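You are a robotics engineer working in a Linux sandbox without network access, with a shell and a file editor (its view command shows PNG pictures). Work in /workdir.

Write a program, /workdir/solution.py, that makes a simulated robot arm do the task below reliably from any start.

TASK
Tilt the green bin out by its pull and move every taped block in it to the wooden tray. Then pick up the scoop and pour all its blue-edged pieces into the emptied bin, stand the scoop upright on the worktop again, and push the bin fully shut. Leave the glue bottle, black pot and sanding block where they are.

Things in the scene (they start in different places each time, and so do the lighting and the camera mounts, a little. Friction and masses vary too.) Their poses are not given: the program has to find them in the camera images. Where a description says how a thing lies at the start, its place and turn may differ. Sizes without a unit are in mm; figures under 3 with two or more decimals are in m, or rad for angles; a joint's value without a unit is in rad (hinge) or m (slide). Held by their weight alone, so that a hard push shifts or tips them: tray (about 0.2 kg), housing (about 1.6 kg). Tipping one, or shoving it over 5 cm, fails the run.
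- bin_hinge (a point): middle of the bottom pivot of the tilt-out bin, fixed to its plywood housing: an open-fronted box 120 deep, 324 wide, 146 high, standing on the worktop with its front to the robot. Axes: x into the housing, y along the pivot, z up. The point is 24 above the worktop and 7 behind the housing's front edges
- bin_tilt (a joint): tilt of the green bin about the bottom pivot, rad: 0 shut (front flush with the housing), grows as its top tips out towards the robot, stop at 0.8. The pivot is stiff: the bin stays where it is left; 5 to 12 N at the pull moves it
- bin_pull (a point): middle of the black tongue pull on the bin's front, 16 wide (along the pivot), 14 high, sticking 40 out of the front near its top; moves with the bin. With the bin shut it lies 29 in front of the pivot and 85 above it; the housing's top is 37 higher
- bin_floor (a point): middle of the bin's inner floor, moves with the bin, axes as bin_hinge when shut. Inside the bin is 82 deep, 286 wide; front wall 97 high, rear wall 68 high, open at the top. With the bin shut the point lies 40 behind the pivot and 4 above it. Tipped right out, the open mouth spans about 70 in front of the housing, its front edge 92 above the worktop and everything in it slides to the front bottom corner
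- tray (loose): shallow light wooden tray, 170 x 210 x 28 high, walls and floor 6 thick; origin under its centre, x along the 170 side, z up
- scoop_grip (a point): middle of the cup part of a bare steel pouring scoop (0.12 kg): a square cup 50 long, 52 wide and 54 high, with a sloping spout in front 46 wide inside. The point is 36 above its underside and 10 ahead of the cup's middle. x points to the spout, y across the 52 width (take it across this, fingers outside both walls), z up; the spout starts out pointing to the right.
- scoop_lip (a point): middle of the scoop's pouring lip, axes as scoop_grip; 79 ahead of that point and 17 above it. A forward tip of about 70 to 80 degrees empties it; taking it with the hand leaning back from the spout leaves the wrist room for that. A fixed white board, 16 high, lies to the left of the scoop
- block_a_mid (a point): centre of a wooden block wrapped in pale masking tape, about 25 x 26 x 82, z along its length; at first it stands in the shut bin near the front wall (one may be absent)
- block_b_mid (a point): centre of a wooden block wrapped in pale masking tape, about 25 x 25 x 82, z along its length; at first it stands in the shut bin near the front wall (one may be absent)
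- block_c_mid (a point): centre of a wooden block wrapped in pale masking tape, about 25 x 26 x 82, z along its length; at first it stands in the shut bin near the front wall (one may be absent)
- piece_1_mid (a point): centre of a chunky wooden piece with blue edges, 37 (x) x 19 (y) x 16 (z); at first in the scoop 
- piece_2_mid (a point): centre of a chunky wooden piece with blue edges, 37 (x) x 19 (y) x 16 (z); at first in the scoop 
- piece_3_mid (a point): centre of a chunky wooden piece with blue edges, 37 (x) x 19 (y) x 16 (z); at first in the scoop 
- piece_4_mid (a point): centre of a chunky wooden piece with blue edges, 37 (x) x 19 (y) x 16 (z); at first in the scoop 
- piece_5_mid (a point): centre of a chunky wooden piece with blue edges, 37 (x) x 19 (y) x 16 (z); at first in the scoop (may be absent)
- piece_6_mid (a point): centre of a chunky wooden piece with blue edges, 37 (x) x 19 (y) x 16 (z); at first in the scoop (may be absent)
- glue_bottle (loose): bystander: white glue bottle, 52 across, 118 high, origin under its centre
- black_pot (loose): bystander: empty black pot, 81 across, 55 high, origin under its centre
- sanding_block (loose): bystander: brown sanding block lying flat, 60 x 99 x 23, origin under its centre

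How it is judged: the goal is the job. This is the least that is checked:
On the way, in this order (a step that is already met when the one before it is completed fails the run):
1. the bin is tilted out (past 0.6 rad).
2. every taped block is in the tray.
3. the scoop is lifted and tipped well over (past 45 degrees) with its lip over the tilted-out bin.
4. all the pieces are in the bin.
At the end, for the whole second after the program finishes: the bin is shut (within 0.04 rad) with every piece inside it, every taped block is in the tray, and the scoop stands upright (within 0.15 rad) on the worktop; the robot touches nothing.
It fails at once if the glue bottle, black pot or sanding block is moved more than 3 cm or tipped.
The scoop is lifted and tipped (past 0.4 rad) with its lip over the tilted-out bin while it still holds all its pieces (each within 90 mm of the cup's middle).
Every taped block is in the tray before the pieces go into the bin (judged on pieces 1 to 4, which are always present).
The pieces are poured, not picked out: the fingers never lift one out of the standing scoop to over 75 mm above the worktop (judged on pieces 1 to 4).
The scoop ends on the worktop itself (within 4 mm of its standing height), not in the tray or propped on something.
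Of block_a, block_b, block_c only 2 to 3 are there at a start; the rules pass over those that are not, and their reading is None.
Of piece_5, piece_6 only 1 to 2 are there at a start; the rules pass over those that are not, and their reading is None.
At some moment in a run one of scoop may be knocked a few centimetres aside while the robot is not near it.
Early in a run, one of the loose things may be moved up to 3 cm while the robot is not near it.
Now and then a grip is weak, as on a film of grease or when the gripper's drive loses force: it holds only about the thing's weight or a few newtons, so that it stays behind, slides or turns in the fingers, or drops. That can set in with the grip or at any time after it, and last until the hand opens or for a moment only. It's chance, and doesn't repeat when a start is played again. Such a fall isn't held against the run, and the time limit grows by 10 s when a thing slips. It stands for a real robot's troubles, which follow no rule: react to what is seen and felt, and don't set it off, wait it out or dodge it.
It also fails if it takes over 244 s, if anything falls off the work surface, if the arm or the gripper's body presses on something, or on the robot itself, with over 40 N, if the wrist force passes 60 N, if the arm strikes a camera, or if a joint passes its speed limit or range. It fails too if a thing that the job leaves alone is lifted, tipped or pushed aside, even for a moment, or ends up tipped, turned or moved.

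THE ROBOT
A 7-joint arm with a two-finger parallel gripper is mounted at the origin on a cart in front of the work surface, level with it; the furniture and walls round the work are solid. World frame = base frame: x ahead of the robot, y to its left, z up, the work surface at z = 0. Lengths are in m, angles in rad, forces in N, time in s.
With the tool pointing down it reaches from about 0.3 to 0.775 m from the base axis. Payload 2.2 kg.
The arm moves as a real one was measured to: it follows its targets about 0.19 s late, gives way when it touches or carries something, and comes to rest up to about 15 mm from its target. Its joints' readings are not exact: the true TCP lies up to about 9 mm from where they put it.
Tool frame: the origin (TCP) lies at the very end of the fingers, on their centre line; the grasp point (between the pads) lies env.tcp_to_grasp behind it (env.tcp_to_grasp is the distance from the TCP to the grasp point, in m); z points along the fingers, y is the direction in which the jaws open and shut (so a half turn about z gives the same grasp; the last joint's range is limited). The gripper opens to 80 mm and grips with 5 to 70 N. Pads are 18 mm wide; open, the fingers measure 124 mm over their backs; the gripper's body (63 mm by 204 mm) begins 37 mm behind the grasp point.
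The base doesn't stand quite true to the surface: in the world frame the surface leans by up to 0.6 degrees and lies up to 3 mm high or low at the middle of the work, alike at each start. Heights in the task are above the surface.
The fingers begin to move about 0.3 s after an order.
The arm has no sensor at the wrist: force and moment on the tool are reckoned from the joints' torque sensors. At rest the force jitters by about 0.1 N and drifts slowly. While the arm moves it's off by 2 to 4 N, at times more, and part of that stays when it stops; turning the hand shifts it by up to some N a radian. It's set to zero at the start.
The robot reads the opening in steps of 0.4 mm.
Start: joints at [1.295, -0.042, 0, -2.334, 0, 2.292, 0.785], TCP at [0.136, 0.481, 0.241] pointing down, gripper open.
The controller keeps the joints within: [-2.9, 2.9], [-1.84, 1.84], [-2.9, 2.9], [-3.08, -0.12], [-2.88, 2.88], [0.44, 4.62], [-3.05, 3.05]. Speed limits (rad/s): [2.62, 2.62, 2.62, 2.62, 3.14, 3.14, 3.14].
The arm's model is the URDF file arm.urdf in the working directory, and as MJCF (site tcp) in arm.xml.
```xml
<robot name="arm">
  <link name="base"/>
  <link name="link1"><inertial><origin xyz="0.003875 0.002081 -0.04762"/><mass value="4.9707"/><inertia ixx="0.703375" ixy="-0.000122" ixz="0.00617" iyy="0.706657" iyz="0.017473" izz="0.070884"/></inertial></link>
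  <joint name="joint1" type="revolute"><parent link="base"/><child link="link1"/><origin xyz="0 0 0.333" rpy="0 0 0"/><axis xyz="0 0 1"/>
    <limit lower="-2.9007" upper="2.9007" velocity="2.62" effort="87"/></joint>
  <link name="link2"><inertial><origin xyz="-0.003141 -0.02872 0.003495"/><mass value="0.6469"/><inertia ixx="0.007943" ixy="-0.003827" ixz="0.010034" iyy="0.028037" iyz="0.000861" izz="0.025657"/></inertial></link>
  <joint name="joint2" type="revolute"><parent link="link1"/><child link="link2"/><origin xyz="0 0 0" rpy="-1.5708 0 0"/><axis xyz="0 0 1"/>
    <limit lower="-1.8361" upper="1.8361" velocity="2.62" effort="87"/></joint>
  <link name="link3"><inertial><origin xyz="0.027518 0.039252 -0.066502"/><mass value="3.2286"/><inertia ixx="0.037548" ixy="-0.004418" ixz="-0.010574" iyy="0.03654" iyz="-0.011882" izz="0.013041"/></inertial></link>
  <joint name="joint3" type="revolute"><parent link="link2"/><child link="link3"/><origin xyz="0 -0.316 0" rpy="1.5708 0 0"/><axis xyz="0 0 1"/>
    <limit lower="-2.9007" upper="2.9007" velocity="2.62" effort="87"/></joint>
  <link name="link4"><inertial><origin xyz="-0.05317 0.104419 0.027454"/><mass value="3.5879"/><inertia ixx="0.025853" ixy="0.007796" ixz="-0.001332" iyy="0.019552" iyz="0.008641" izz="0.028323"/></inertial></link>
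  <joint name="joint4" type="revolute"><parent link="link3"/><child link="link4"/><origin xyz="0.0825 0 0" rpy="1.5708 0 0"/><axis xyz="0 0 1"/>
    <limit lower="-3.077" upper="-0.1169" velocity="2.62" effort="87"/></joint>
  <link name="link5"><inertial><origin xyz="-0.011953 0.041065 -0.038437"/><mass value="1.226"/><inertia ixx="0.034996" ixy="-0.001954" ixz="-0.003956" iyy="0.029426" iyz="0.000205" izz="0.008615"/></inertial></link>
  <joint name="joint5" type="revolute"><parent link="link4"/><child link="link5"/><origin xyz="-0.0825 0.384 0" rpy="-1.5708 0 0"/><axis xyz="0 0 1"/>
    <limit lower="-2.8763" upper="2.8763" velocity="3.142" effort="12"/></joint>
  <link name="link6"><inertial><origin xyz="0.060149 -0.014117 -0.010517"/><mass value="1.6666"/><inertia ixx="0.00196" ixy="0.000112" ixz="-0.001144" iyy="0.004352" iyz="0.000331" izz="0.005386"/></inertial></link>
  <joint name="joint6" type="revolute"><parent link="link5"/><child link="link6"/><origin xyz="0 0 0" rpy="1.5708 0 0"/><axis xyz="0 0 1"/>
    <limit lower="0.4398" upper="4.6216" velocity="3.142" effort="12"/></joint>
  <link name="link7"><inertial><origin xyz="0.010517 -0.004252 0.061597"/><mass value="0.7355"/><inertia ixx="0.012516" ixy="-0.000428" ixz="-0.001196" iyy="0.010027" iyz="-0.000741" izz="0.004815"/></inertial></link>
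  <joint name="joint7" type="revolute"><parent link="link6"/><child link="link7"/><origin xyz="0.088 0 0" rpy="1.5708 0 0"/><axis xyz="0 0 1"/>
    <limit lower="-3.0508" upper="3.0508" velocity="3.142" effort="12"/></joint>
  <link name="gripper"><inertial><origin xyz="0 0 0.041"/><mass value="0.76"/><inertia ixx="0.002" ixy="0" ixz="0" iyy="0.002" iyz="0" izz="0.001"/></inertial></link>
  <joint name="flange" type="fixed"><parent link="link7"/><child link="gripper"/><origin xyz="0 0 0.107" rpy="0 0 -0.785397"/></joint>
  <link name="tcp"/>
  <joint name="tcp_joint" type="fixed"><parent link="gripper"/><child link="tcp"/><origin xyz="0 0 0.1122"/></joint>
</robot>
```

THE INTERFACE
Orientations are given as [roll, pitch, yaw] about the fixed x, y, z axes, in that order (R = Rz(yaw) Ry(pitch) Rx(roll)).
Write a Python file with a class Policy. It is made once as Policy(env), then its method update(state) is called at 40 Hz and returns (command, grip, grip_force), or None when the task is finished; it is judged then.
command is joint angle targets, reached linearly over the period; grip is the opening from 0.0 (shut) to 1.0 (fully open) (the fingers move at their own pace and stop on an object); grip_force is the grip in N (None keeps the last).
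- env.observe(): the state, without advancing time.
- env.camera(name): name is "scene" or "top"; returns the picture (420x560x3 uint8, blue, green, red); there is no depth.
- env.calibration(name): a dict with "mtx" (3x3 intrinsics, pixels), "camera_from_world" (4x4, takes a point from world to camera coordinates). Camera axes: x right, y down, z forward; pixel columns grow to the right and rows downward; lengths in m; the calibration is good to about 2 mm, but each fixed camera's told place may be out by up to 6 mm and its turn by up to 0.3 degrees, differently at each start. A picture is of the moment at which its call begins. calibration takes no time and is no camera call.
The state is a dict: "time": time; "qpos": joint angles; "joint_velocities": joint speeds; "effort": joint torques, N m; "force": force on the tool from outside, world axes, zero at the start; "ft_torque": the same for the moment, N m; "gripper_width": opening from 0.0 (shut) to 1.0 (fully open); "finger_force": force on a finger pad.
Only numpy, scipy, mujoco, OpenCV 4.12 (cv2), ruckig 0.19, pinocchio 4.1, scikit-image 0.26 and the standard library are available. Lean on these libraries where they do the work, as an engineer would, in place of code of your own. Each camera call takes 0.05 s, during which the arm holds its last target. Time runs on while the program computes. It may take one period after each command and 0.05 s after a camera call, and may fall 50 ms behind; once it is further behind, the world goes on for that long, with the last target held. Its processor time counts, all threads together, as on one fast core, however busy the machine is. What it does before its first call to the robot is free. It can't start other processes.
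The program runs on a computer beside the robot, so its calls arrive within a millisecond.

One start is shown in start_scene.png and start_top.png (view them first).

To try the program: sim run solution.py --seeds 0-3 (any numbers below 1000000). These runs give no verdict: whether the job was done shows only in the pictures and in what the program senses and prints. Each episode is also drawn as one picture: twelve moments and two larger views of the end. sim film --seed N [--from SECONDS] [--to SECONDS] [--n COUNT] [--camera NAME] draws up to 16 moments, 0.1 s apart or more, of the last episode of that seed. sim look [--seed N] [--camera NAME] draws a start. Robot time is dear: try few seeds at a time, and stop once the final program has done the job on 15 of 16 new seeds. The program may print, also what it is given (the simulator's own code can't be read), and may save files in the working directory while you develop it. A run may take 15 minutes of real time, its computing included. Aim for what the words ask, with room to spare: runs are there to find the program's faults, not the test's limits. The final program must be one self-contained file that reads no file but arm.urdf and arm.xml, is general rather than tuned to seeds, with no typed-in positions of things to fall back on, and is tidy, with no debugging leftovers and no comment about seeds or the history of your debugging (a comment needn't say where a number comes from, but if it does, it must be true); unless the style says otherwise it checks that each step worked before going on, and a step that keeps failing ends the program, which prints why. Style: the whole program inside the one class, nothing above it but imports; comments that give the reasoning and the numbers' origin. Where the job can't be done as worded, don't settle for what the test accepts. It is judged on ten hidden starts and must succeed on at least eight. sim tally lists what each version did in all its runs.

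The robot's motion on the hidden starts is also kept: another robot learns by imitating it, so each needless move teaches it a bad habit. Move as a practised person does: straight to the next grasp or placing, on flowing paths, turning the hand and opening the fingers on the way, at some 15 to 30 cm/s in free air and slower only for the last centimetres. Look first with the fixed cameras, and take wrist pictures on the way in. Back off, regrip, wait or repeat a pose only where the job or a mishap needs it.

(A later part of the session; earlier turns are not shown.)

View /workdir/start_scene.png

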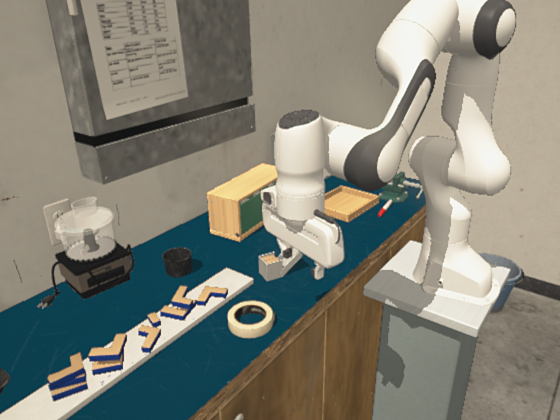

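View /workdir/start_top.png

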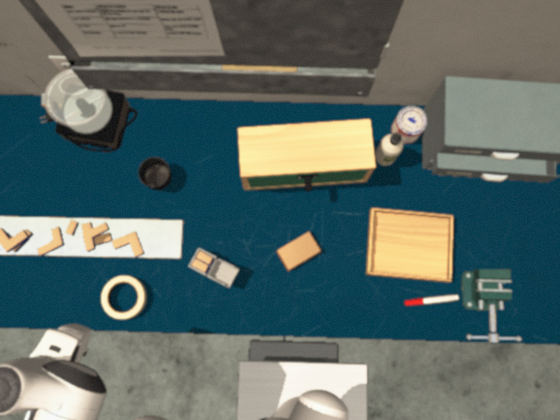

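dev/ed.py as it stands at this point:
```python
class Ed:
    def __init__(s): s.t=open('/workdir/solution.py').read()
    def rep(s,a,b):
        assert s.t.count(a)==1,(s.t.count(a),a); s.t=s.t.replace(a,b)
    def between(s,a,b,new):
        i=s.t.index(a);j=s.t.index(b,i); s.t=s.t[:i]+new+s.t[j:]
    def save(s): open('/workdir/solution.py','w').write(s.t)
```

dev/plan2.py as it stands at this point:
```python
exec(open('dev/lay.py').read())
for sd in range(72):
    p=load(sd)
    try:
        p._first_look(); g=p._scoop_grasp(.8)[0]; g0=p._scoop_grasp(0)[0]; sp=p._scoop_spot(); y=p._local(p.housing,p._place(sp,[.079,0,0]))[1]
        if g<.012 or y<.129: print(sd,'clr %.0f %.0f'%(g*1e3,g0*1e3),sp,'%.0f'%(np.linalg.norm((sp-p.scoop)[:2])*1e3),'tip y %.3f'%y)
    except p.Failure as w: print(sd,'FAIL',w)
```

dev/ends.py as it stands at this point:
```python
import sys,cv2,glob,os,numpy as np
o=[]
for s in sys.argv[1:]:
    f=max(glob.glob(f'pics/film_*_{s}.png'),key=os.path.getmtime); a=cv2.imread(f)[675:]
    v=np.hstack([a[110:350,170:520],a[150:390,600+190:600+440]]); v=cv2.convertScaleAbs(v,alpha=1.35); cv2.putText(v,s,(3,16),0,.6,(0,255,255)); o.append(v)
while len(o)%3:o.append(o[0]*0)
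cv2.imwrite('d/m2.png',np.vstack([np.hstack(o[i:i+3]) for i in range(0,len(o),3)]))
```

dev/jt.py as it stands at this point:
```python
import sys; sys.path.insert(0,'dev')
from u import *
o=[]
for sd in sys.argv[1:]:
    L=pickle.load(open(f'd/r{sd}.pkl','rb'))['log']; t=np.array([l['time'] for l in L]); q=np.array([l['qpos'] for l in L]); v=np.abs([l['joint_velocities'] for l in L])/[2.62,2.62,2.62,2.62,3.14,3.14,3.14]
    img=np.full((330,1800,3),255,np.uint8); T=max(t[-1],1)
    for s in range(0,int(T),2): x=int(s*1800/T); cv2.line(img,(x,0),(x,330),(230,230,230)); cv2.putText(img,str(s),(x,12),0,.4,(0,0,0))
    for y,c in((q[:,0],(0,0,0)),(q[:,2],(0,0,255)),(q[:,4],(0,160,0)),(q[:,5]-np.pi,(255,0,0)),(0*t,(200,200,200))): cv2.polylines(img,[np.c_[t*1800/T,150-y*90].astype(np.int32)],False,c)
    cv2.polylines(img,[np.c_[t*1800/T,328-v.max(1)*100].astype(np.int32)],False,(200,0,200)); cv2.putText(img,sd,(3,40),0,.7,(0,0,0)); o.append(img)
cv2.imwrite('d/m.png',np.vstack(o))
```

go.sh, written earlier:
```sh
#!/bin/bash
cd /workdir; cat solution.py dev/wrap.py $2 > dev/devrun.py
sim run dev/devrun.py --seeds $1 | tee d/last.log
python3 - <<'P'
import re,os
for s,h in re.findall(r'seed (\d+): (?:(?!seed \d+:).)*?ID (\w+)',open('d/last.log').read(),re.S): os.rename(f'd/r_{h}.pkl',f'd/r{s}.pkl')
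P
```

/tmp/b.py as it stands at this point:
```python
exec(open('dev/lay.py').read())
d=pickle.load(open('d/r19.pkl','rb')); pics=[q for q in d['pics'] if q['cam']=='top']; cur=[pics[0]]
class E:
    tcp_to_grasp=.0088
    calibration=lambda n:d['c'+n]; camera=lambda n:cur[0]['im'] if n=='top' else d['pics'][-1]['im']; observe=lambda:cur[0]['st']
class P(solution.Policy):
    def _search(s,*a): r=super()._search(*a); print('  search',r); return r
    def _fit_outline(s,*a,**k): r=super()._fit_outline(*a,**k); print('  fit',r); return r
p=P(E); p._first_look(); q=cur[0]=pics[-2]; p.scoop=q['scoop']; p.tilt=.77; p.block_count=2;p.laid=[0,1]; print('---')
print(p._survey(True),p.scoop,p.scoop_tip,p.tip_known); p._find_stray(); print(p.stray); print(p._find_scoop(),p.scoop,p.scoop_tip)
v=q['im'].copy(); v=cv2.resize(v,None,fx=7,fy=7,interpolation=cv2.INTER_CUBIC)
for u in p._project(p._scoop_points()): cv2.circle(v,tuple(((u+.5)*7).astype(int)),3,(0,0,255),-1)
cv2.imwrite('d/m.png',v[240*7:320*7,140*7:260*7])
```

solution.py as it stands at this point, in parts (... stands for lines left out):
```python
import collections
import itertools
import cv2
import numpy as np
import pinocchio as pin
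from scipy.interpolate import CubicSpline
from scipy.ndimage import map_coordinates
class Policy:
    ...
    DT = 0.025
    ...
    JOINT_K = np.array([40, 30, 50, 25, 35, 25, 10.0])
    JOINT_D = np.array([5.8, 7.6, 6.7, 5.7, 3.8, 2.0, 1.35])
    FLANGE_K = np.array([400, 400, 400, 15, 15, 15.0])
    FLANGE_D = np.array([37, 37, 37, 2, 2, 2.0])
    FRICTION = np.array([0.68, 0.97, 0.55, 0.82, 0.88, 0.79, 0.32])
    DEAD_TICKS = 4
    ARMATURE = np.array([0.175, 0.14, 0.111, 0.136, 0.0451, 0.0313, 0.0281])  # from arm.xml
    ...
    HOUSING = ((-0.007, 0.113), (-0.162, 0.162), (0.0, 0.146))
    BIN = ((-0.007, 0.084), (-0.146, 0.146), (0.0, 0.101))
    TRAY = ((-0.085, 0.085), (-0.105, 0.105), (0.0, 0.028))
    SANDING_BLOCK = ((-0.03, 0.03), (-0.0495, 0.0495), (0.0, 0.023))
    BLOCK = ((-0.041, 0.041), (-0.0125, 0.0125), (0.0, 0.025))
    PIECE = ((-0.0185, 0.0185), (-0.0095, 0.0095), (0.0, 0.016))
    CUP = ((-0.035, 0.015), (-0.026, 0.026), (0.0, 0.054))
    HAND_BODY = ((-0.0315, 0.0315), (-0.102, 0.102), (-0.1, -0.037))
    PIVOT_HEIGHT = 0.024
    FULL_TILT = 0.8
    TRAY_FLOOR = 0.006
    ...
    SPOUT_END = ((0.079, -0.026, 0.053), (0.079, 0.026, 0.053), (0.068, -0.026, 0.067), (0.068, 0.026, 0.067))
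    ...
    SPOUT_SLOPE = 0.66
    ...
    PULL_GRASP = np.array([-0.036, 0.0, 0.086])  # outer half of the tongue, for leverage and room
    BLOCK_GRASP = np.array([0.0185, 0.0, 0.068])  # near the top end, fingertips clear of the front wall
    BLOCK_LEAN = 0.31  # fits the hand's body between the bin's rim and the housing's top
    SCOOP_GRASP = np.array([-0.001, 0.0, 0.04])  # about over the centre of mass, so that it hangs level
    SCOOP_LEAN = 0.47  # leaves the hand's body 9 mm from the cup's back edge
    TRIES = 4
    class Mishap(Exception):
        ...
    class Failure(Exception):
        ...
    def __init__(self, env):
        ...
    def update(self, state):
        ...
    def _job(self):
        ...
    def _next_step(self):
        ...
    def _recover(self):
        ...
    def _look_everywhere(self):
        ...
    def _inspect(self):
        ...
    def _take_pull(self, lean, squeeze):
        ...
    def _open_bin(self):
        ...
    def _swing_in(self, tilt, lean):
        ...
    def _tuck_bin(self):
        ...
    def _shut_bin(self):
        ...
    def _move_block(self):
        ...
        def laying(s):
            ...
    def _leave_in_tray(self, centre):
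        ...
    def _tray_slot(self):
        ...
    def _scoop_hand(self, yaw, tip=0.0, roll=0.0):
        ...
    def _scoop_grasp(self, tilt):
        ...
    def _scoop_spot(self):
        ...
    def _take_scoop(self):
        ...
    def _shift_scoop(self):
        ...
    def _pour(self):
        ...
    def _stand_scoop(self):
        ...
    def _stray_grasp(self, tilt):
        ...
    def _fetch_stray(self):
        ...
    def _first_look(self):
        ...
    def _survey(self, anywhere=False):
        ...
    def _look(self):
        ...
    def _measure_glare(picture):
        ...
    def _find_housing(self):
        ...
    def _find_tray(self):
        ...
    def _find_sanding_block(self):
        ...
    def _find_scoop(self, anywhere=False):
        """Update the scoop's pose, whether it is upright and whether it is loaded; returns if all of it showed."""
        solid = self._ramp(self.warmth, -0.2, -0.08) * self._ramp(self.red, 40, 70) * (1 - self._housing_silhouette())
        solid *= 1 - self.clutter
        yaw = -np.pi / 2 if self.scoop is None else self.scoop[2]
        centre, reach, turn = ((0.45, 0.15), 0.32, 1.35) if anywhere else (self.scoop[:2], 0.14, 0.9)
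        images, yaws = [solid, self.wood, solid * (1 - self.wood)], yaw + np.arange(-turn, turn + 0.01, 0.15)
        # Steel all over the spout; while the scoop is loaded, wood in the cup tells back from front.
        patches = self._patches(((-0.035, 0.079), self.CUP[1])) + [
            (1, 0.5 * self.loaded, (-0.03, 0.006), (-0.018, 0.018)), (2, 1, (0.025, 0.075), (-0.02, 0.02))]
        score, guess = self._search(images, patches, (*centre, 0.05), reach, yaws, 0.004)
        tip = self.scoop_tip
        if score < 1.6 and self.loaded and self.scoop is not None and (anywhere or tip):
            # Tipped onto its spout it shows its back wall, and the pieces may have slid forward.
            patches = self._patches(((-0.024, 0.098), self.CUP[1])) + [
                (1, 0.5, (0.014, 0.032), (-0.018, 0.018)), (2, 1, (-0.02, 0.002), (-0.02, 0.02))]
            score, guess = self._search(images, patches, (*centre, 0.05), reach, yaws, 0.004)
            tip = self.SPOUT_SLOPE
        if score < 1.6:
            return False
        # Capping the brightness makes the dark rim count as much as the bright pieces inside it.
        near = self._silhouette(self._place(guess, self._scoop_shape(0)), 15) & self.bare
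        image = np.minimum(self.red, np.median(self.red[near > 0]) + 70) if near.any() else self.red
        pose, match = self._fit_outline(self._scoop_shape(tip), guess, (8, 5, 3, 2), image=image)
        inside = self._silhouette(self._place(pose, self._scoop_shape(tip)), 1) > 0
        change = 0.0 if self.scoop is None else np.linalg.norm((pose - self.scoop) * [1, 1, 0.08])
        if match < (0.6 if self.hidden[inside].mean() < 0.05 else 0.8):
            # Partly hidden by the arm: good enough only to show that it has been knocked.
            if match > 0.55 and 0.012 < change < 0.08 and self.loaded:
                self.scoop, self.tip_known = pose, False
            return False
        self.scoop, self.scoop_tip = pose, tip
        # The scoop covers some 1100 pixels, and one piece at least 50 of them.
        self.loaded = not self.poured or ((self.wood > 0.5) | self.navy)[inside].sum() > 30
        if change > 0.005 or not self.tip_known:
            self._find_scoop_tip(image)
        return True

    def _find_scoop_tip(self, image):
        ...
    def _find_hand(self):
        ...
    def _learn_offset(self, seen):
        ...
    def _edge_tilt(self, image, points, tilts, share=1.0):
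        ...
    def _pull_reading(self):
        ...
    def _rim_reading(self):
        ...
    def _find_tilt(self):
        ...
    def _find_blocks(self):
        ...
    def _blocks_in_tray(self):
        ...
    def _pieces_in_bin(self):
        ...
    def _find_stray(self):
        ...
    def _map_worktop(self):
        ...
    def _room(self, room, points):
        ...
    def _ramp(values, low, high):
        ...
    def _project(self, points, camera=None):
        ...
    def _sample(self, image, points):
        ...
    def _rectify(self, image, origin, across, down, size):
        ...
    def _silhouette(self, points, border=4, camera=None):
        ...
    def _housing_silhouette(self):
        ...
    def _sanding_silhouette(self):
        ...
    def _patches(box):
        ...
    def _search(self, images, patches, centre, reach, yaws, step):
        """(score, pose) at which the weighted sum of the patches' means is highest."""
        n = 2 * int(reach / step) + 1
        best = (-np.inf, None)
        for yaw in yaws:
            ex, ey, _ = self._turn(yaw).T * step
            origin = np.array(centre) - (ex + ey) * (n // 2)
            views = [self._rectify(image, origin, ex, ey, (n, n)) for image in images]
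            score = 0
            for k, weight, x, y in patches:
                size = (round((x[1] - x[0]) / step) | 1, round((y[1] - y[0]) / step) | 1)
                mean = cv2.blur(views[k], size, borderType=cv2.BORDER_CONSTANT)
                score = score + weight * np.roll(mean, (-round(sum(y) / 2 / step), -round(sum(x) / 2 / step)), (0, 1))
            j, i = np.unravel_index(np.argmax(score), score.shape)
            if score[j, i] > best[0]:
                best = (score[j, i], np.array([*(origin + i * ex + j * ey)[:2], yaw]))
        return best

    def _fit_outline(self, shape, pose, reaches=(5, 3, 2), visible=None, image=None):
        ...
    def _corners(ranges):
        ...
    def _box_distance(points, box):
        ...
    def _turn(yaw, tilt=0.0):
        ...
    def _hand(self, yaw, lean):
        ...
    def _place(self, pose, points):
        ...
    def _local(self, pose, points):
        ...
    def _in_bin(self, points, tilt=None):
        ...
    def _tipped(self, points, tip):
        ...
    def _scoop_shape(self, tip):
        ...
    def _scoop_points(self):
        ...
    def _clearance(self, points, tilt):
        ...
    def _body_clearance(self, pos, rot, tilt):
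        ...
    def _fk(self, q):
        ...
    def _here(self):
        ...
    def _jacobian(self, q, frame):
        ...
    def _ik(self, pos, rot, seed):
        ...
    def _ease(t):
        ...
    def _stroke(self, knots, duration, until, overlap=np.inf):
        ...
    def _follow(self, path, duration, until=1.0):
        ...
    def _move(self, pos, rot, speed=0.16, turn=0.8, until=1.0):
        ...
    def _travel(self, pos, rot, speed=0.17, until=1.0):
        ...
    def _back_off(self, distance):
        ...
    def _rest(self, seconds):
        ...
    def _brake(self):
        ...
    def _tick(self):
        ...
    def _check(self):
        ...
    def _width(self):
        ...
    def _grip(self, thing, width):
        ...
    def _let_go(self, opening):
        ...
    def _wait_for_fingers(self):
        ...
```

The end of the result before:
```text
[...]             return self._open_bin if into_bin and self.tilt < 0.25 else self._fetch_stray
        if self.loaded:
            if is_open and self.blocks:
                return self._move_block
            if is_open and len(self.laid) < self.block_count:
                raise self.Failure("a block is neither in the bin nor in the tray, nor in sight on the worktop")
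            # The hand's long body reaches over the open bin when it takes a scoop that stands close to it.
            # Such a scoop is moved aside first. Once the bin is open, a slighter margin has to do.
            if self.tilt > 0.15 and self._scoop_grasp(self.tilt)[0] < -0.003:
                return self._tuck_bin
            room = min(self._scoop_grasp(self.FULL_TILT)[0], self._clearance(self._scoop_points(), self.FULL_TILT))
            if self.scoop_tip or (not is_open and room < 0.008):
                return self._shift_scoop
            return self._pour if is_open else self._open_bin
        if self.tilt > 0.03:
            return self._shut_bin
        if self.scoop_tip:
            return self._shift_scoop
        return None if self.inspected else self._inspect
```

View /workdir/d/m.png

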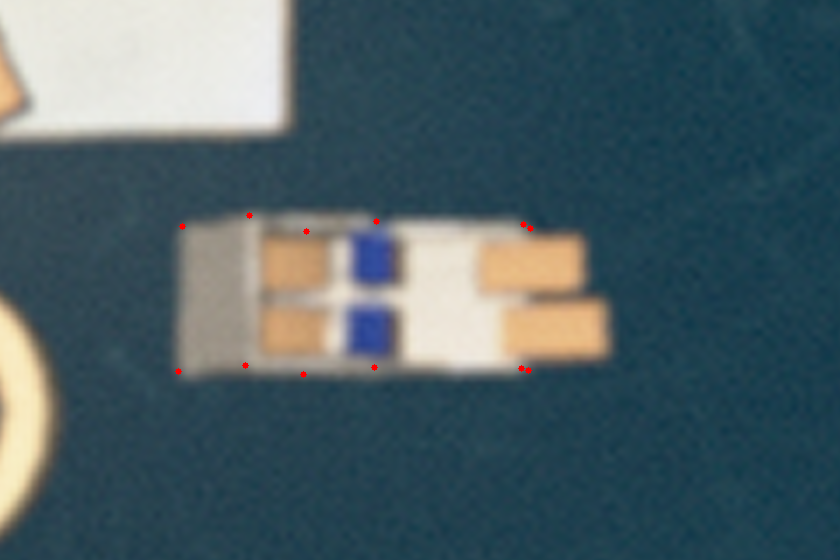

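```bash
cd /workdir && cat > /tmp/e.py <<'E'
import sys; sys.path.insert(0,'dev')
from ed import Ed
e=Ed()
e.rep('''                score = score + weight * np.roll(mean, (-round(sum(y) / 2 / step), -round(sum(x) / 2 / step)), (0, 1))
''','''                shift = np.array([[1, 0, -sum(x) / 2 / step], [0, 1, -sum(y) / 2 / step]])
                score = score + weight * cv2.warpAffine(mean, shift, (n, n), flags=cv2.INTER_NEAREST)
''')
e.rep("if score < 1.6 and self.loaded and self.scoop is not None and (anywhere or tip):","if score < 1.6 and self.loaded and self.scoop is not None and anywhere:")
e.save()
E
python3 /tmp/e.py; python3 /tmp/b.py | sed -n '/---/,$p'; sed 's/if score < 1.6 and self.loaded/if score < 1.7 and self.loaded/' solution.py > /tmp/solution.py; (cd /workdir; sed "s#^d=pickle#import importlib; sys.path.insert(0,'/tmp'); importlib.reload(solution); d=pickle#" /tmp/b.py > /tmp/c.py; python3 /tmp/c.py | sed -n '/---/,$p'); rm /tmp/solution.py; python3 dev/plan2.py | grep -c .
```

```text
---
  fit (array([ 0.581,  0.074, -0.114]), np.float64(1.0))
  search (np.float32(0.9660351), array([ 0.48 , -0.262,  0.016]))
  fit (array([ 0.48 , -0.262,  0.016]), np.float64(1.0))
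  search (np.float32(1.6585588), array([ 0.339,  0.315, -1.676]))
  fit (array([ 0.34 ,  0.319, -1.612]), np.float64(0.8125))
  fit (array([ 0.34 ,  0.319, -1.612]), np.float64(0.8125))
  fit (array([ 0.339,  0.335, -1.575]), np.float64(0.8555555555555555))
True [ 0.339  0.335 -1.575] 0.66 True
  search (np.float32(0.89430207), array([0.361, 0.038, 0.4  ]))
  fit (array([0.361, 0.038, 0.441]), np.float64(1.0))
  search (np.float32(0.6421574), array([0.328, 0.214, 1.   ]))
(((-0.0185, 0.0185), (-0.0095, 0.0095), (0.0, 0.016)), array([0.328, 0.214, 1.   ]))
  search (np.float32(1.6534781), array([ 0.335,  0.315, -1.575]))
  fit (array([ 0.339,  0.314, -1.581]), np.float64(0.6853932584269663))
  fit (array([ 0.339,  0.289, -1.611]), np.float64(0.6666666666666666))
  fit (array([ 0.339,  0.314, -1.581]), np.float64(0.6853932584269663))
True [ 0.339  0.314 -1.581] 0.66
---
  fit (array([ 0.581,  0.074, -0.114]), np.float64(1.0))
  search (np.float32(0.9660351), array([ 0.48 , -0.262,  0.016]))
  fit (array([ 0.48 , -0.262,  0.016]), np.float64(1.0))
  search (np.float32(1.6585588), array([ 0.339,  0.315, -1.676]))
  search (np.float32(2.0442472), array([ 0.341,  0.335, -1.676]))
  fit (array([ 0.339,  0.335, -1.575]), np.float64(0.8555555555555555))
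  fit (array([ 0.34 ,  0.319, -1.612]), np.float64(0.8125))
  fit (array([ 0.339,  0.335, -1.575]), np.float64(0.8555555555555555))
True [ 0.339  0.335 -1.575] 0.66 True
  search (np.float32(0.89430207), array([0.361, 0.038, 0.4  ]))
  fit (array([0.361, 0.038, 0.441]), np.float64(1.0))
  search (np.float32(0.6421574), array([0.328, 0.214, 1.   ]))
(((-0.0185, 0.0185), (-0.0095, 0.0095), (0.0, 0.016)), array([0.328, 0.214, 1.   ]))
  search (np.float32(1.653111), array([ 0.335,  0.315, -1.575]))
  fit (array([ 0.339,  0.314, -1.581]), np.float64(0.6853932584269663))
  fit (array([ 0.339,  0.289, -1.611]), np.float64(0.6666666666666666))
  fit (array([ 0.339,  0.314, -1.581]), np.float64(0.6853932584269663))
True [ 0.339  0.314 -1.581] 0.66
23
```

```bash
cd /workdir && cat > /tmp/e.py <<'E'
import sys; sys.path.insert(0,'dev')
from ed import Ed
e=Ed()
e.between('''        # Steel all over the spout;''','''        # Capping the bright''','''        # Spans along the scoop: all of it, the pieces, and bare steel. Upright, that is the spout. Tipped, it is
        # the back wall, as pieces may have slid into the spout.
        spans = {0.0: ((-0.035, 0.079), (-0.03, 0.006), (0.025, 0.075)),
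                 self.SPOUT_SLOPE: ((-0.024, 0.098), (0.014, 0.032), (-0.02, 0.002))}
        for tip in (self.scoop_tip, self.SPOUT_SLOPE - self.scoop_tip)[:1 + anywhere]:
            whole, pieces, steel = spans[tip]
            patches = self._patches((whole, self.CUP[1])) + [(1, 0.5 * self.loaded, pieces, (-0.018, 0.018)),
                                                             (2, 1, steel, (-0.02, 0.02))]
            score, guess = self._search(images, patches, (*centre, 0.05), reach, yaws, 0.004)
            if score > 1.6:
                break
        else:
            return False
''')
e.save()
E
python3 /tmp/e.py; python3 /tmp/b.py | sed -n '/---/,$p' | grep -v "^  "; python3 dev/plan2.py | grep FAIL
cat dev/inj.py > /tmp/x.py; echo "PLAN=[('scoop',1,0.15,'drop')]" >> /tmp/x.py; dev/go.sh 11,19 /tmp/x.py | grep -v drawn; for s in 11 19; do python3 dev/an.py $s | cut -c1-170; cp d/m.png d/m_$s.png; done; python3 dev/ends.py 11 19; python3 dev/jt.py 11 19
```

View /workdir/d/m.png

View /workdir/d/m_11.png

```text
---
True [ 0.339  0.335 -1.575] 0.66 True
(((-0.0185, 0.0185), (-0.0095, 0.0095), (0.0, 0.016)), array([0.328, 0.214, 1.   ]))
True [ 0.339  0.335 -1.575] 0.66
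3 FAIL something that must be left alone stands where the hand has to pull the bin out
seed 11: ran (56.19 s, 0.22 s of it while the program computed)
  peaks (forces smoothed over 0.04 s; joint_speed as a share of its limit): {'wrist_N': 9.08, 'joint_speed': 0.6}
  printed:
    25.4 s, pour: the grip has gone weak.
    26.0 s, stand scoop: the scoop slipped out of the fingers.
    Done: blocks in the tray, pieces in the shut bin, scoop upright.
    ID c330b9
seed 19: ran (85.81 s, 0.11 s of it while the program computed)
  peaks (forces smoothed over 0.04 s; joint_speed as a share of its limit): {'wrist_N': 27.5, 'joint_speed': 0.57}
  printed:
    26.3 s, pour: the grip has gone weak.
    27.0 s, stand scoop: the scoop slipped out of the fingers.
    51.6 s, fetch stray: the fingers closed to 36 mm, not on the piece.
    67.0 s, fetch stray: the hand has run into something.
    78.0 s, fetch stray: the hand has run into something.
    Stopped: something has fallen where the hand cannot reach it.
    ID 4a78d1
2 run
0.00 STEP _open_bin
3.59   hand [11.5 -3.   0. ]
4.57   grip pull 15.700 25 [-0.7  1.2  0.3]
4.57   offset [11.8 -0.6  0. ]
6.54   survey H [ 0.53   0.032 -0.11 ] tilt 0.772 T [ 0.45  -0.263 -0.147] S [ 0.412  0.193 -1.541] 0.000 False loaded True B [-0.001  0.077]
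7.32 STEP _move_block
9.14   grip block 25.500 12 [-0.1  0.   0.2]
12.69   survey H [ 0.53   0.032 -0.11 ] tilt 0.769 T [ 0.45  -0.263 -0.147] S [ 0.412  0.193 -1.54 ] 0.000 True loaded True B [0.077]
13.32 STEP _move_block
16.39   grip block 25.200 12 [ 0.3 -1.3  0.5]
20.19   survey H [ 0.53   0.032 -0.106] tilt 0.767 T [ 0.45  -0.263 -0.147] S [ 0.412  0.193 -1.541] 0.000 True loaded True B []
20.82 STEP _pour
24.89   grip scoop 52.500 39 [ 0.3 -0.1  1. ]
24.89   INJECT scoop 0.150 drop
25.89 STEP _stand_scoop
28.24   survey H [ 0.53   0.032 -0.106] tilt 0.771 T [ 0.45  -0.263 -0.147] S [ 0.409  0.212 -1.471] 0.000 True loaded True B []
32.32   survey H [ 0.53   0.032 -0.106] tilt 0.768 T [ 0.45  -0.263 -0.147] S [ 0.399  0.232 -1.584] 0.000 True loaded True B []
32.32   stray None
32.32 STEP _pour
37.62   grip scoop 51.400 40 [-0.6 -0.   1.5]
42.19 STEP _stand_scoop
46.22   survey H [ 0.531  0.032 -0.105] tilt 0.771 T [ 0.45  -0.263 -0.147] S [ 0.399  0.262 -1.676] 0.000 False loaded False B []
46.49   stray None
46.92 STEP _shut_bin
50.57   grip pull 15.300 70 [0.  0.9 0.3]
52.87   survey H [ 0.533  0.032 -0.111] tilt 0.036 T [ 0.45  -0.263 -0.147] S [ 0.4    0.262 -1.694] 0.000 True loaded False B []
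53.69 STEP _inspect
54.59   survey H [ 0.533  0.032 -0.111] tilt -0.007 T [ 0.45  -0.263 -0.148] S [ 0.4    0.261 -1.696] 0.000 True loaded False B []
54.59 STEP None
gaps [(np.float64(0.0), np.float64(0.14)), (np.float64(28.2), np.float64(0.12)), (np.float64(32.3), np.float64(0.12)), (np.float64(50.6), np.float64(0.12))]
0.00 STEP _open_bin
3.52   hand [ 1.5 -6.8  0. ]
4.50   grip pull 15.700 25 [-0.5 -0.6  1. ]
4.50   offset [ 1.4 -8.1  0. ]
6.50   survey H [ 0.575  0.075 -0.111] tilt 0.791 T [ 0.48  -0.262  0.016] S [ 0.413  0.265 -1.779] 0.000 True loaded True B [-0.002  0.074]
7.28 STEP _move_block
9.10   grip block 25.500 12 [-0.2 -0.2  0.3]
12.88   survey H [ 0.575  0.075 -0.111] tilt 0.787 T [ 0.48  -0.262  0.016] S [ 0.434  0.275 -1.455] 0.000 True loaded True B [0.074]
13.50 STEP _move_block
16.82   grip block 25.500 12 [ 0.1 -1.2  0.6]
20.73   survey H [ 0.575  0.075 -0.111] tilt 0.785 T [ 0.48  -0.262  0.016] S [ 0.434  0.275 -1.454] 0.000 True loaded True B []
21.35 STEP _pour
25.85   grip scoop 51.800 40 [-0.3 -0.1  1.2]
25.85   INJECT scoop 0.150 drop
26.85 STEP _stand_scoop
29.15   survey H [ 0.575  0.075 -0.111] tilt 0.785 T [ 0.481 -0.262  0.016] S [ 0.434  0.275 -1.454] 0.000 False loaded True B []
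33.62   survey H [ 0.575  0.075 -0.111] tilt 0.787 T [ 0.48  -0.262  0.016] S [ 0.424  0.296 -1.36 ] 0.660 True loaded True B []
33.62   stray (((-0.0185, 0.0185), (-0.0095, 0.0095), (0.0, 0.016)), array([0.441, 0.176, 1.2  ]))
33.62 STEP _shift_scoop
38.75   grip scoop 51.800 40 [-0.  -0.8  1.4]
39.52 STEP _stand_scoop
41.20   survey H [ 0.575  0.075 -0.111] tilt 0.784 T [ 0.481 -0.262  0.016] S [ 0.344  0.316 -1.681] 0.000 False loaded True B []
41.90 STEP _look_everywhere
46.77   survey H [ 0.575  0.075 -0.111] tilt 0.785 T [ 0.48  -0.262  0.016] S [ 0.345  0.317 -1.668] 0.000 True loaded True B []
46.77   stray (((-0.0185, 0.0185), (-0.0095, 0.0095), (0.0, 0.016)), array([0.452, 0.191, 0.5  ]))
46.77 STEP _fetch_stray
54.00   survey H [ 0.575  0.075 -0.111] tilt 0.786 T [ 0.48  -0.262  0.016] S [ 0.345  0.317 -1.668] 0.000 False loaded True B []
57.73   survey H [ 0.575  0.075 -0.111] tilt 0.787 T [ 0.48  -0.262  0.016] S [ 0.345  0.317 -1.667] 0.000 True loaded True B []
57.73   stray (((-0.0185, 0.0185), (-0.0095, 0.0095), (0.0, 0.016)), array([0.461, 0.194, 1.7  ]))
57.73 STEP _tuck_bin
61.88   grip pull 15.300 70 [-0.7 -0.   0.8]
63.52   survey H [ 0.575  0.074 -0.104] tilt 0.378 T [ 0.48  -0.262  0.016] S [ 0.345  0.317 -1.668] 0.000 True loaded True B []
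64.35 STEP _fetch_stray
69.28   survey H [ 0.574  0.074 -0.103] tilt 0.370 T [ 0.48  -0.262  0.016] S [ 0.345  0.317 -1.668] 0.000 False loaded True B []
73.25   survey H [ 0.574  0.074 -0.103] tilt 0.374 T [ 0.48  -0.262  0.016] S [ 0.345  0.317 -1.667] 0.000 True loaded True B []
73.25   stray (((-0.0185, 0.0185), (-0.0095, 0.0095), (0.0, 0.016)), array([0.467, 0.194, 1.6  ]))
73.25 STEP _fetch_stray
80.25   survey H [ 0.574  0.074 -0.104] tilt 0.371 T [ 0.48  -0.262  0.016] S [ 0.345  0.317 -1.667] 0.000 False loaded True B []
84.25   survey H [ 0.574  0.074 -0.103] tilt 0.373 T [ 0.48  -0.262  0.016] S [ 0.345  0.317 -1.667] 0.000 True loaded True B []
84.25   stray (((-0.0185, 0.0185), (-0.0095, 0.0095), (0.0, 0.016)), array([0.473, 0.193, 1.5  ]))
84.25 STEP _fetch_stray
gaps [(np.float64(12.9), np.float64(0.12)), (np.float64(20.7), np.float64(0.12)), (np.float64(33.6), np.float64(0.12)), (np.float64(46.8), np.float64(0.12))]
```

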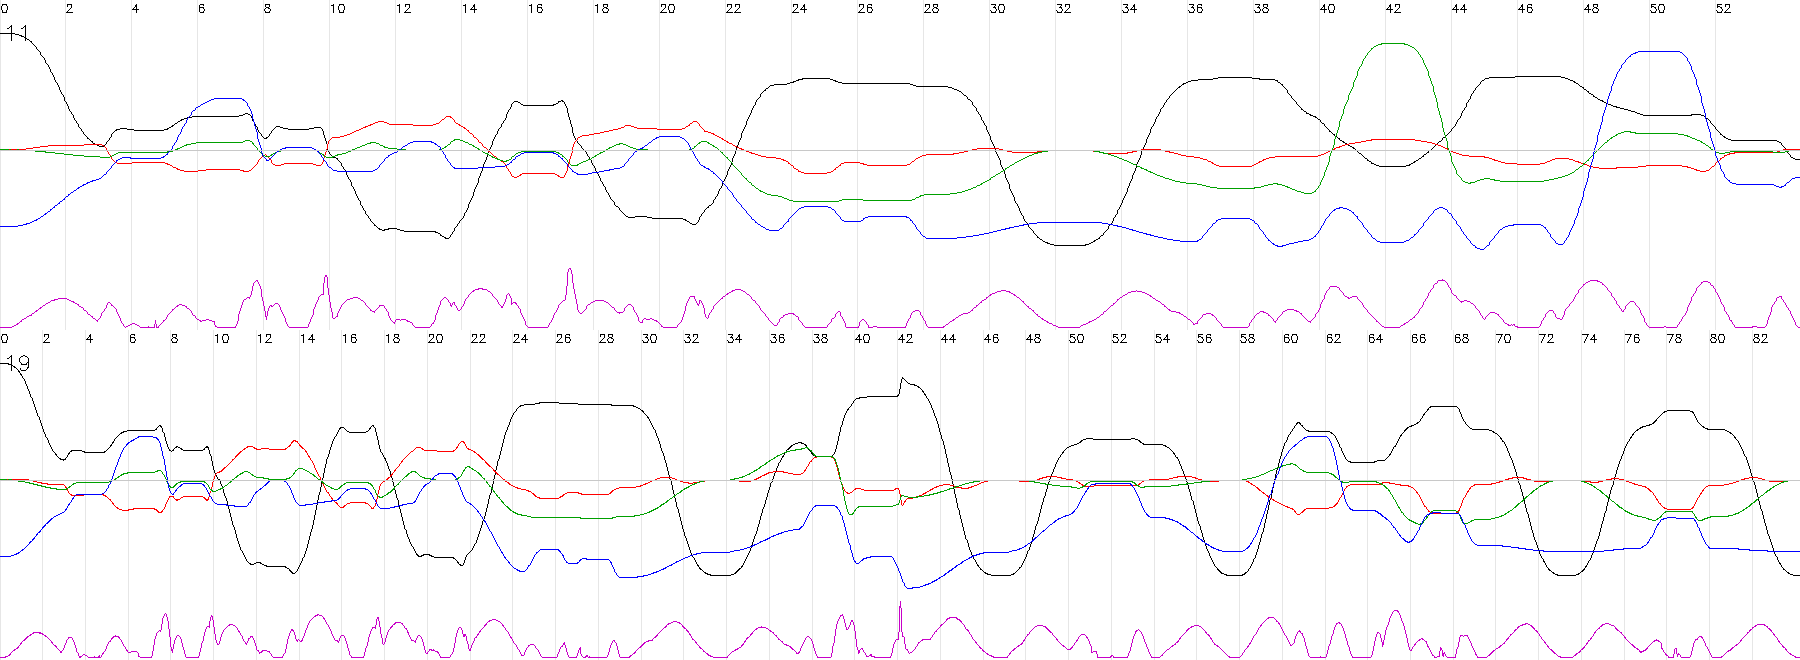

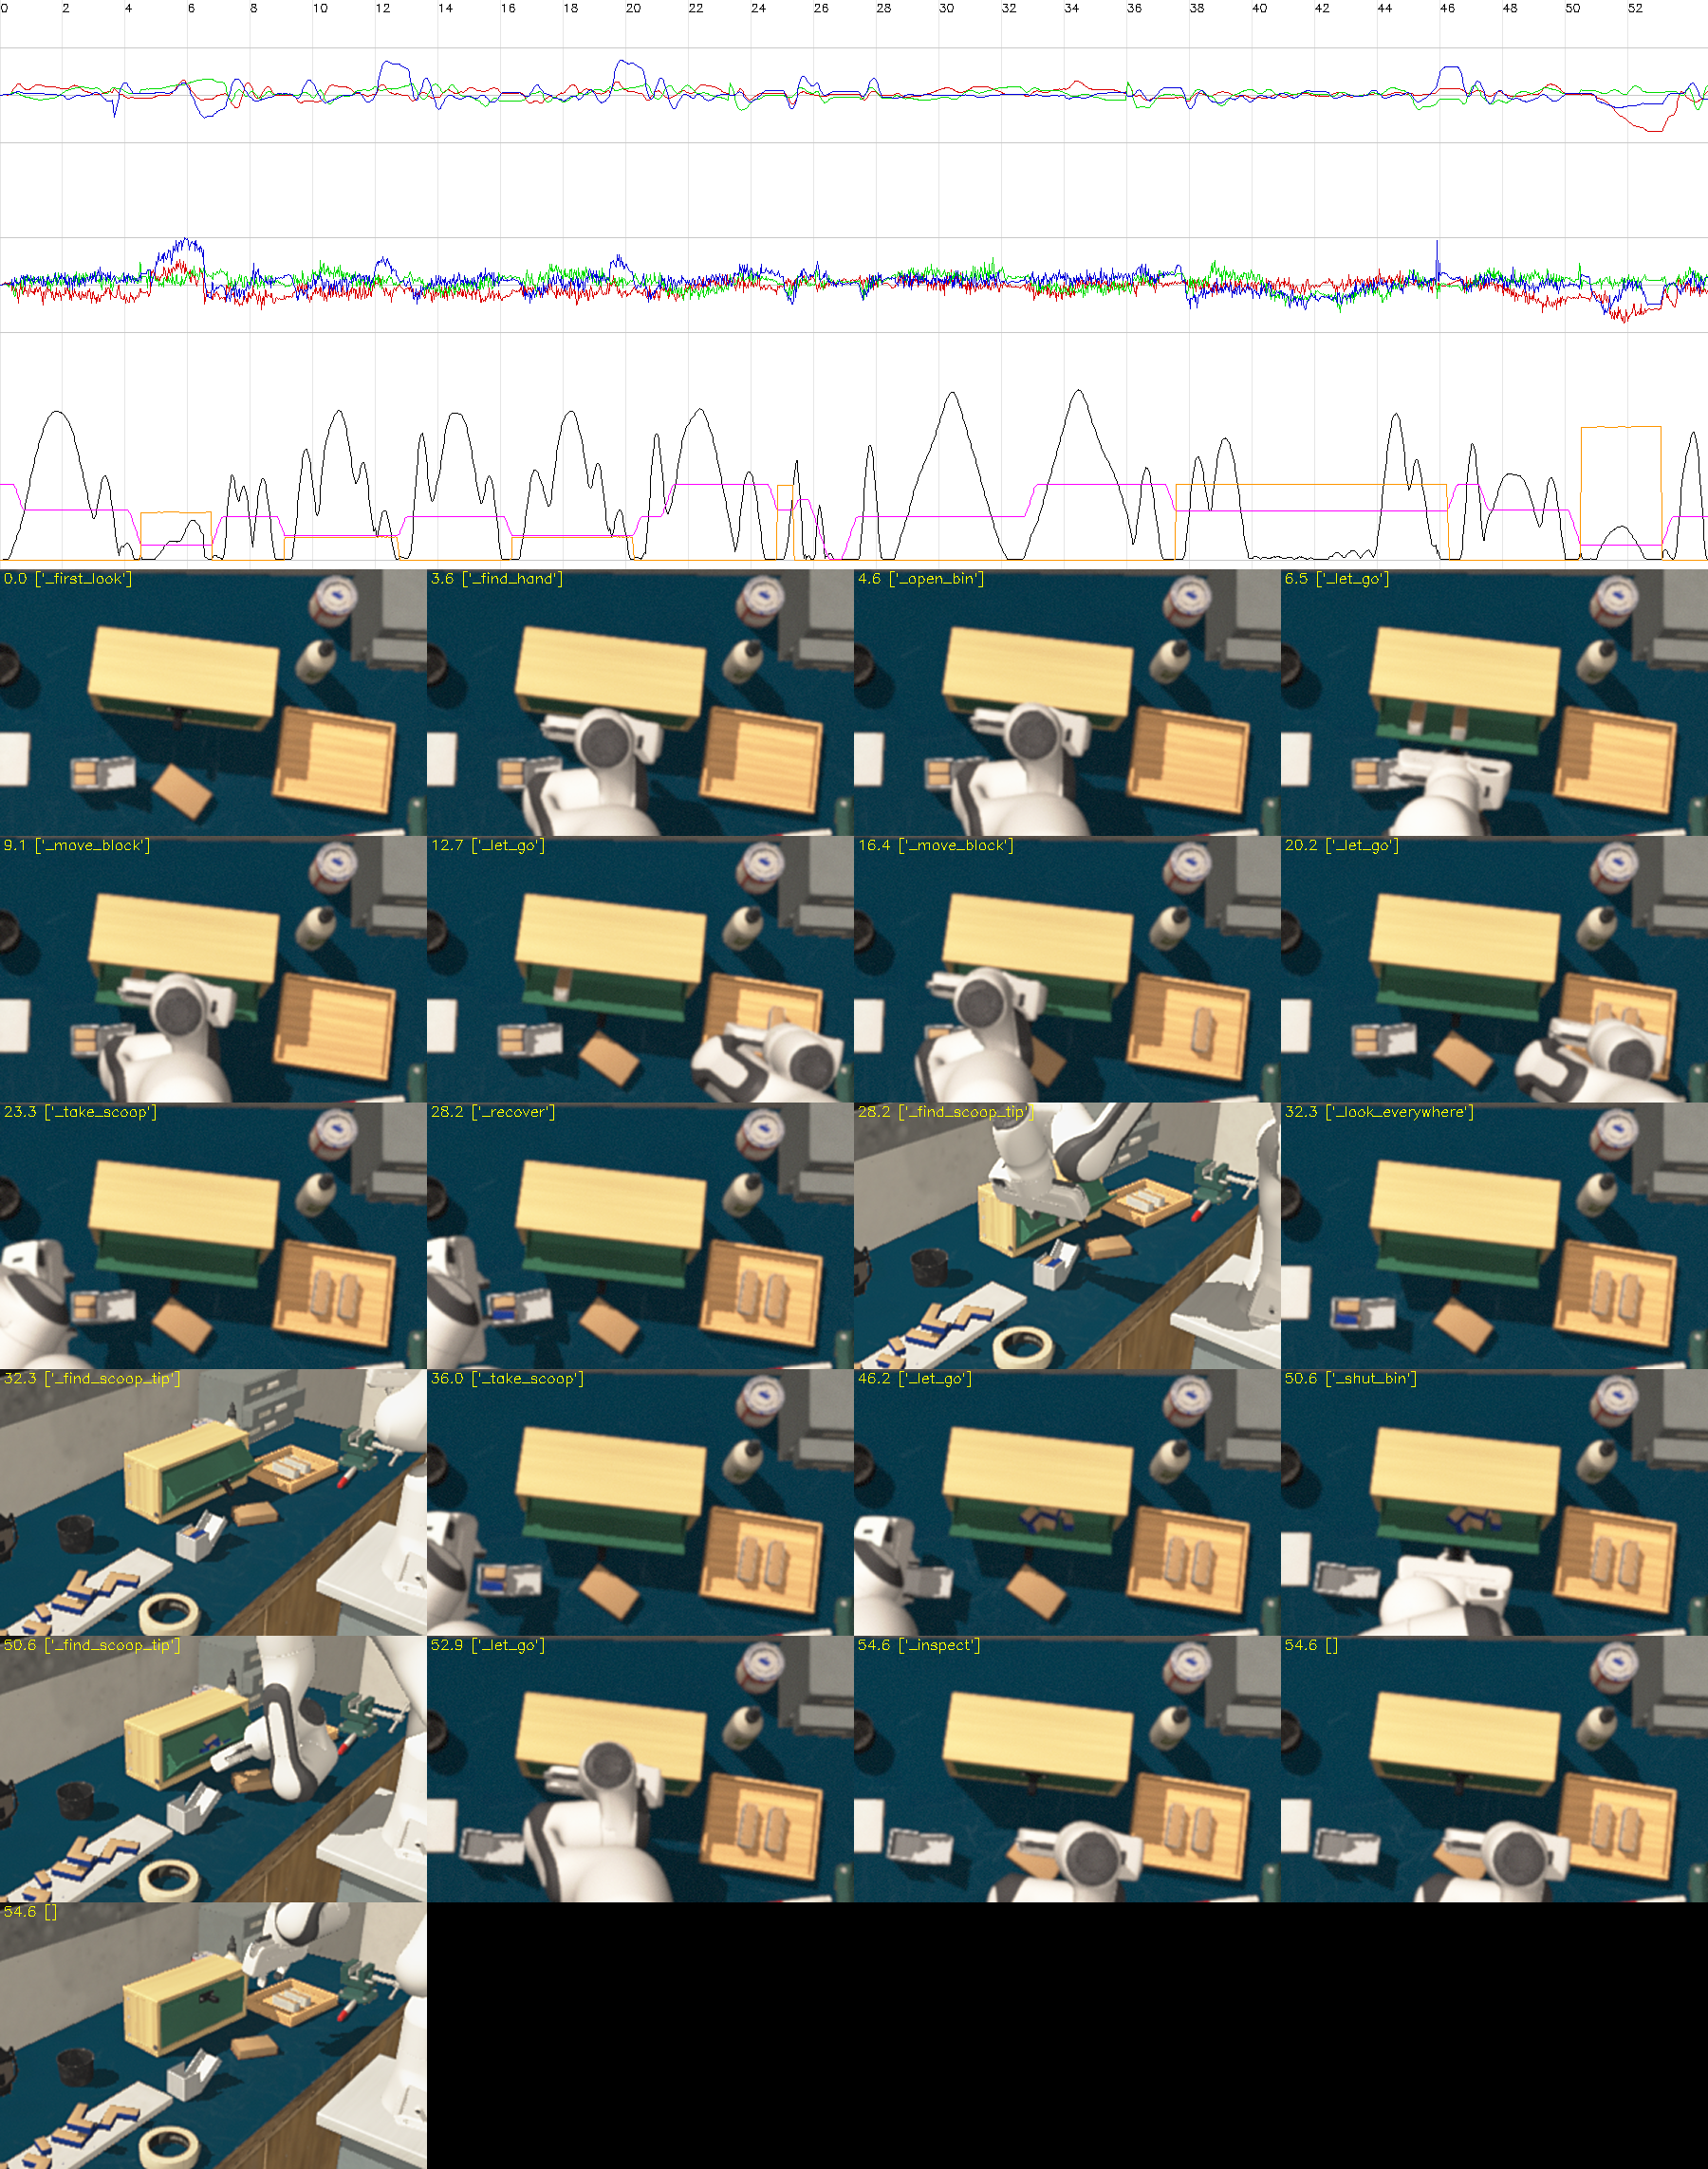

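```bash
cd /workdir && cat > /tmp/b.py <<'E'
exec(open('dev/lay.py').read())
d=pickle.load(open('d/r19.pkl','rb')); o=[]
for q in [q for q in d['pics'] if q['cam']=='top' and q['t']>33 and '_look_everywhere' in q['who']]:
    v=cv2.resize(q['im'][175:275,160:280],None,fx=5,fy=5,interpolation=cv2.INTER_CUBIC); cv2.putText(v,'%.1f'%q['t'],(3,14),0,.5,(0,255,255)); o.append(v)
o+=[o[0]*0]*3
cv2.imwrite('d/m.png',np.vstack([np.hstack(o[i:i+3]) for i in (0,3)]))
E
python3 /tmp/b.py; python3 dev/an.py 19 66.4 67.4 4 | cut -c1-130
```

View /workdir/d/m.png

```text
66.40 [452.5 207.4  93.3] [ 0.2 -1.2 -1.3] F [ 2.   2.3 -0.4] M [3.  2.6 1.5] push [0. 0. 0.] w 41.9 ff 0.0 0 ['_move', '_fetch_st
66.50 [454.6 202.7  75.5] [ 0.  -0.9 -1.2] F [-0.3  0.9 -1. ] M [ 3.9  1.6 -0.4] push [0. 0. 0.] w 41.9 ff 0.0 0 ['_move', '_fetch
66.60 [457.  198.3  58.5] [ 0.2 -0.5 -1. ] F [0.7 1.3 0.2] M [2.9 2.  0.4] push [0. 0. 0.] w 41.9 ff 0.0 0 ['_move', '_fetch_stray
66.70 [459.1 194.3  43.4] [ 0.3 -0.2 -0.7] F [0.5 2.4 0.5] M [2.1 1.8 0.1] push [0. 0. 0.] w 41.9 ff 0.0 0 ['_move', '_fetch_stray
66.80 [461.4 192.5  35.8] [1.  1.6 4.3] F [-3.8  0.5  8.5] M [-3.2  5.5 -2.7] push [0. 0. 0.] w 41.9 ff 3.9 0 ['_move', '_fetch_st
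66.90 [463.1 192.4  36. ] [ 1.5  4.  13.6] F [-5.8  0.5 15.2] M [-5.1 12.5 -3.9] push [0. 0. 0.] w 41.9 ff 8.5 0 ['_grip', '_grip'
67.00 [464.3 192.2  35.9] [ 2.   5.4 19.2] F [-6.7  0.5 18.1] M [-7.6 14.  -4.2] push [0. 0. 0.] w 41.9 ff 9.6 1 ['_brake', '_reco
67.10 [465.4 191.9  36.1] [ 2.8  5.8 21.7] F [-7.5  1.7 14. ] M [-3.1 10.7 -5.2] push [0. 0. 0.] w 41.9 ff 7.9 1 ['_brake', '_reco
67.20 [465.3 191.9  36.1] [ 2.7  5.9 22. ] F [-6.4  1.4 15. ] M [-3.5  9.4 -4.2] push [0. 0. 0.] w 41.9 ff 8.6 1 ['_brake', '_reco
67.30 [464.9 191.2  36. ] [ 2.3  5.1 22. ] F [-0.7  2.8 13.7] M [-0.1 -0.6 -1. ] push [0. 0. 0.] w 38.7 ff 6.8 1 ['_brake', '_reco
67.40 [465.4 192.   38.8] [ 1.9  4.  17.8] F [-0.2 -0.8 -3.1] M [ 4.9  1.7 -0.1] push [0. 0. 0.] w 41.6 ff 0.0 1 ['_brake', '_reco
```

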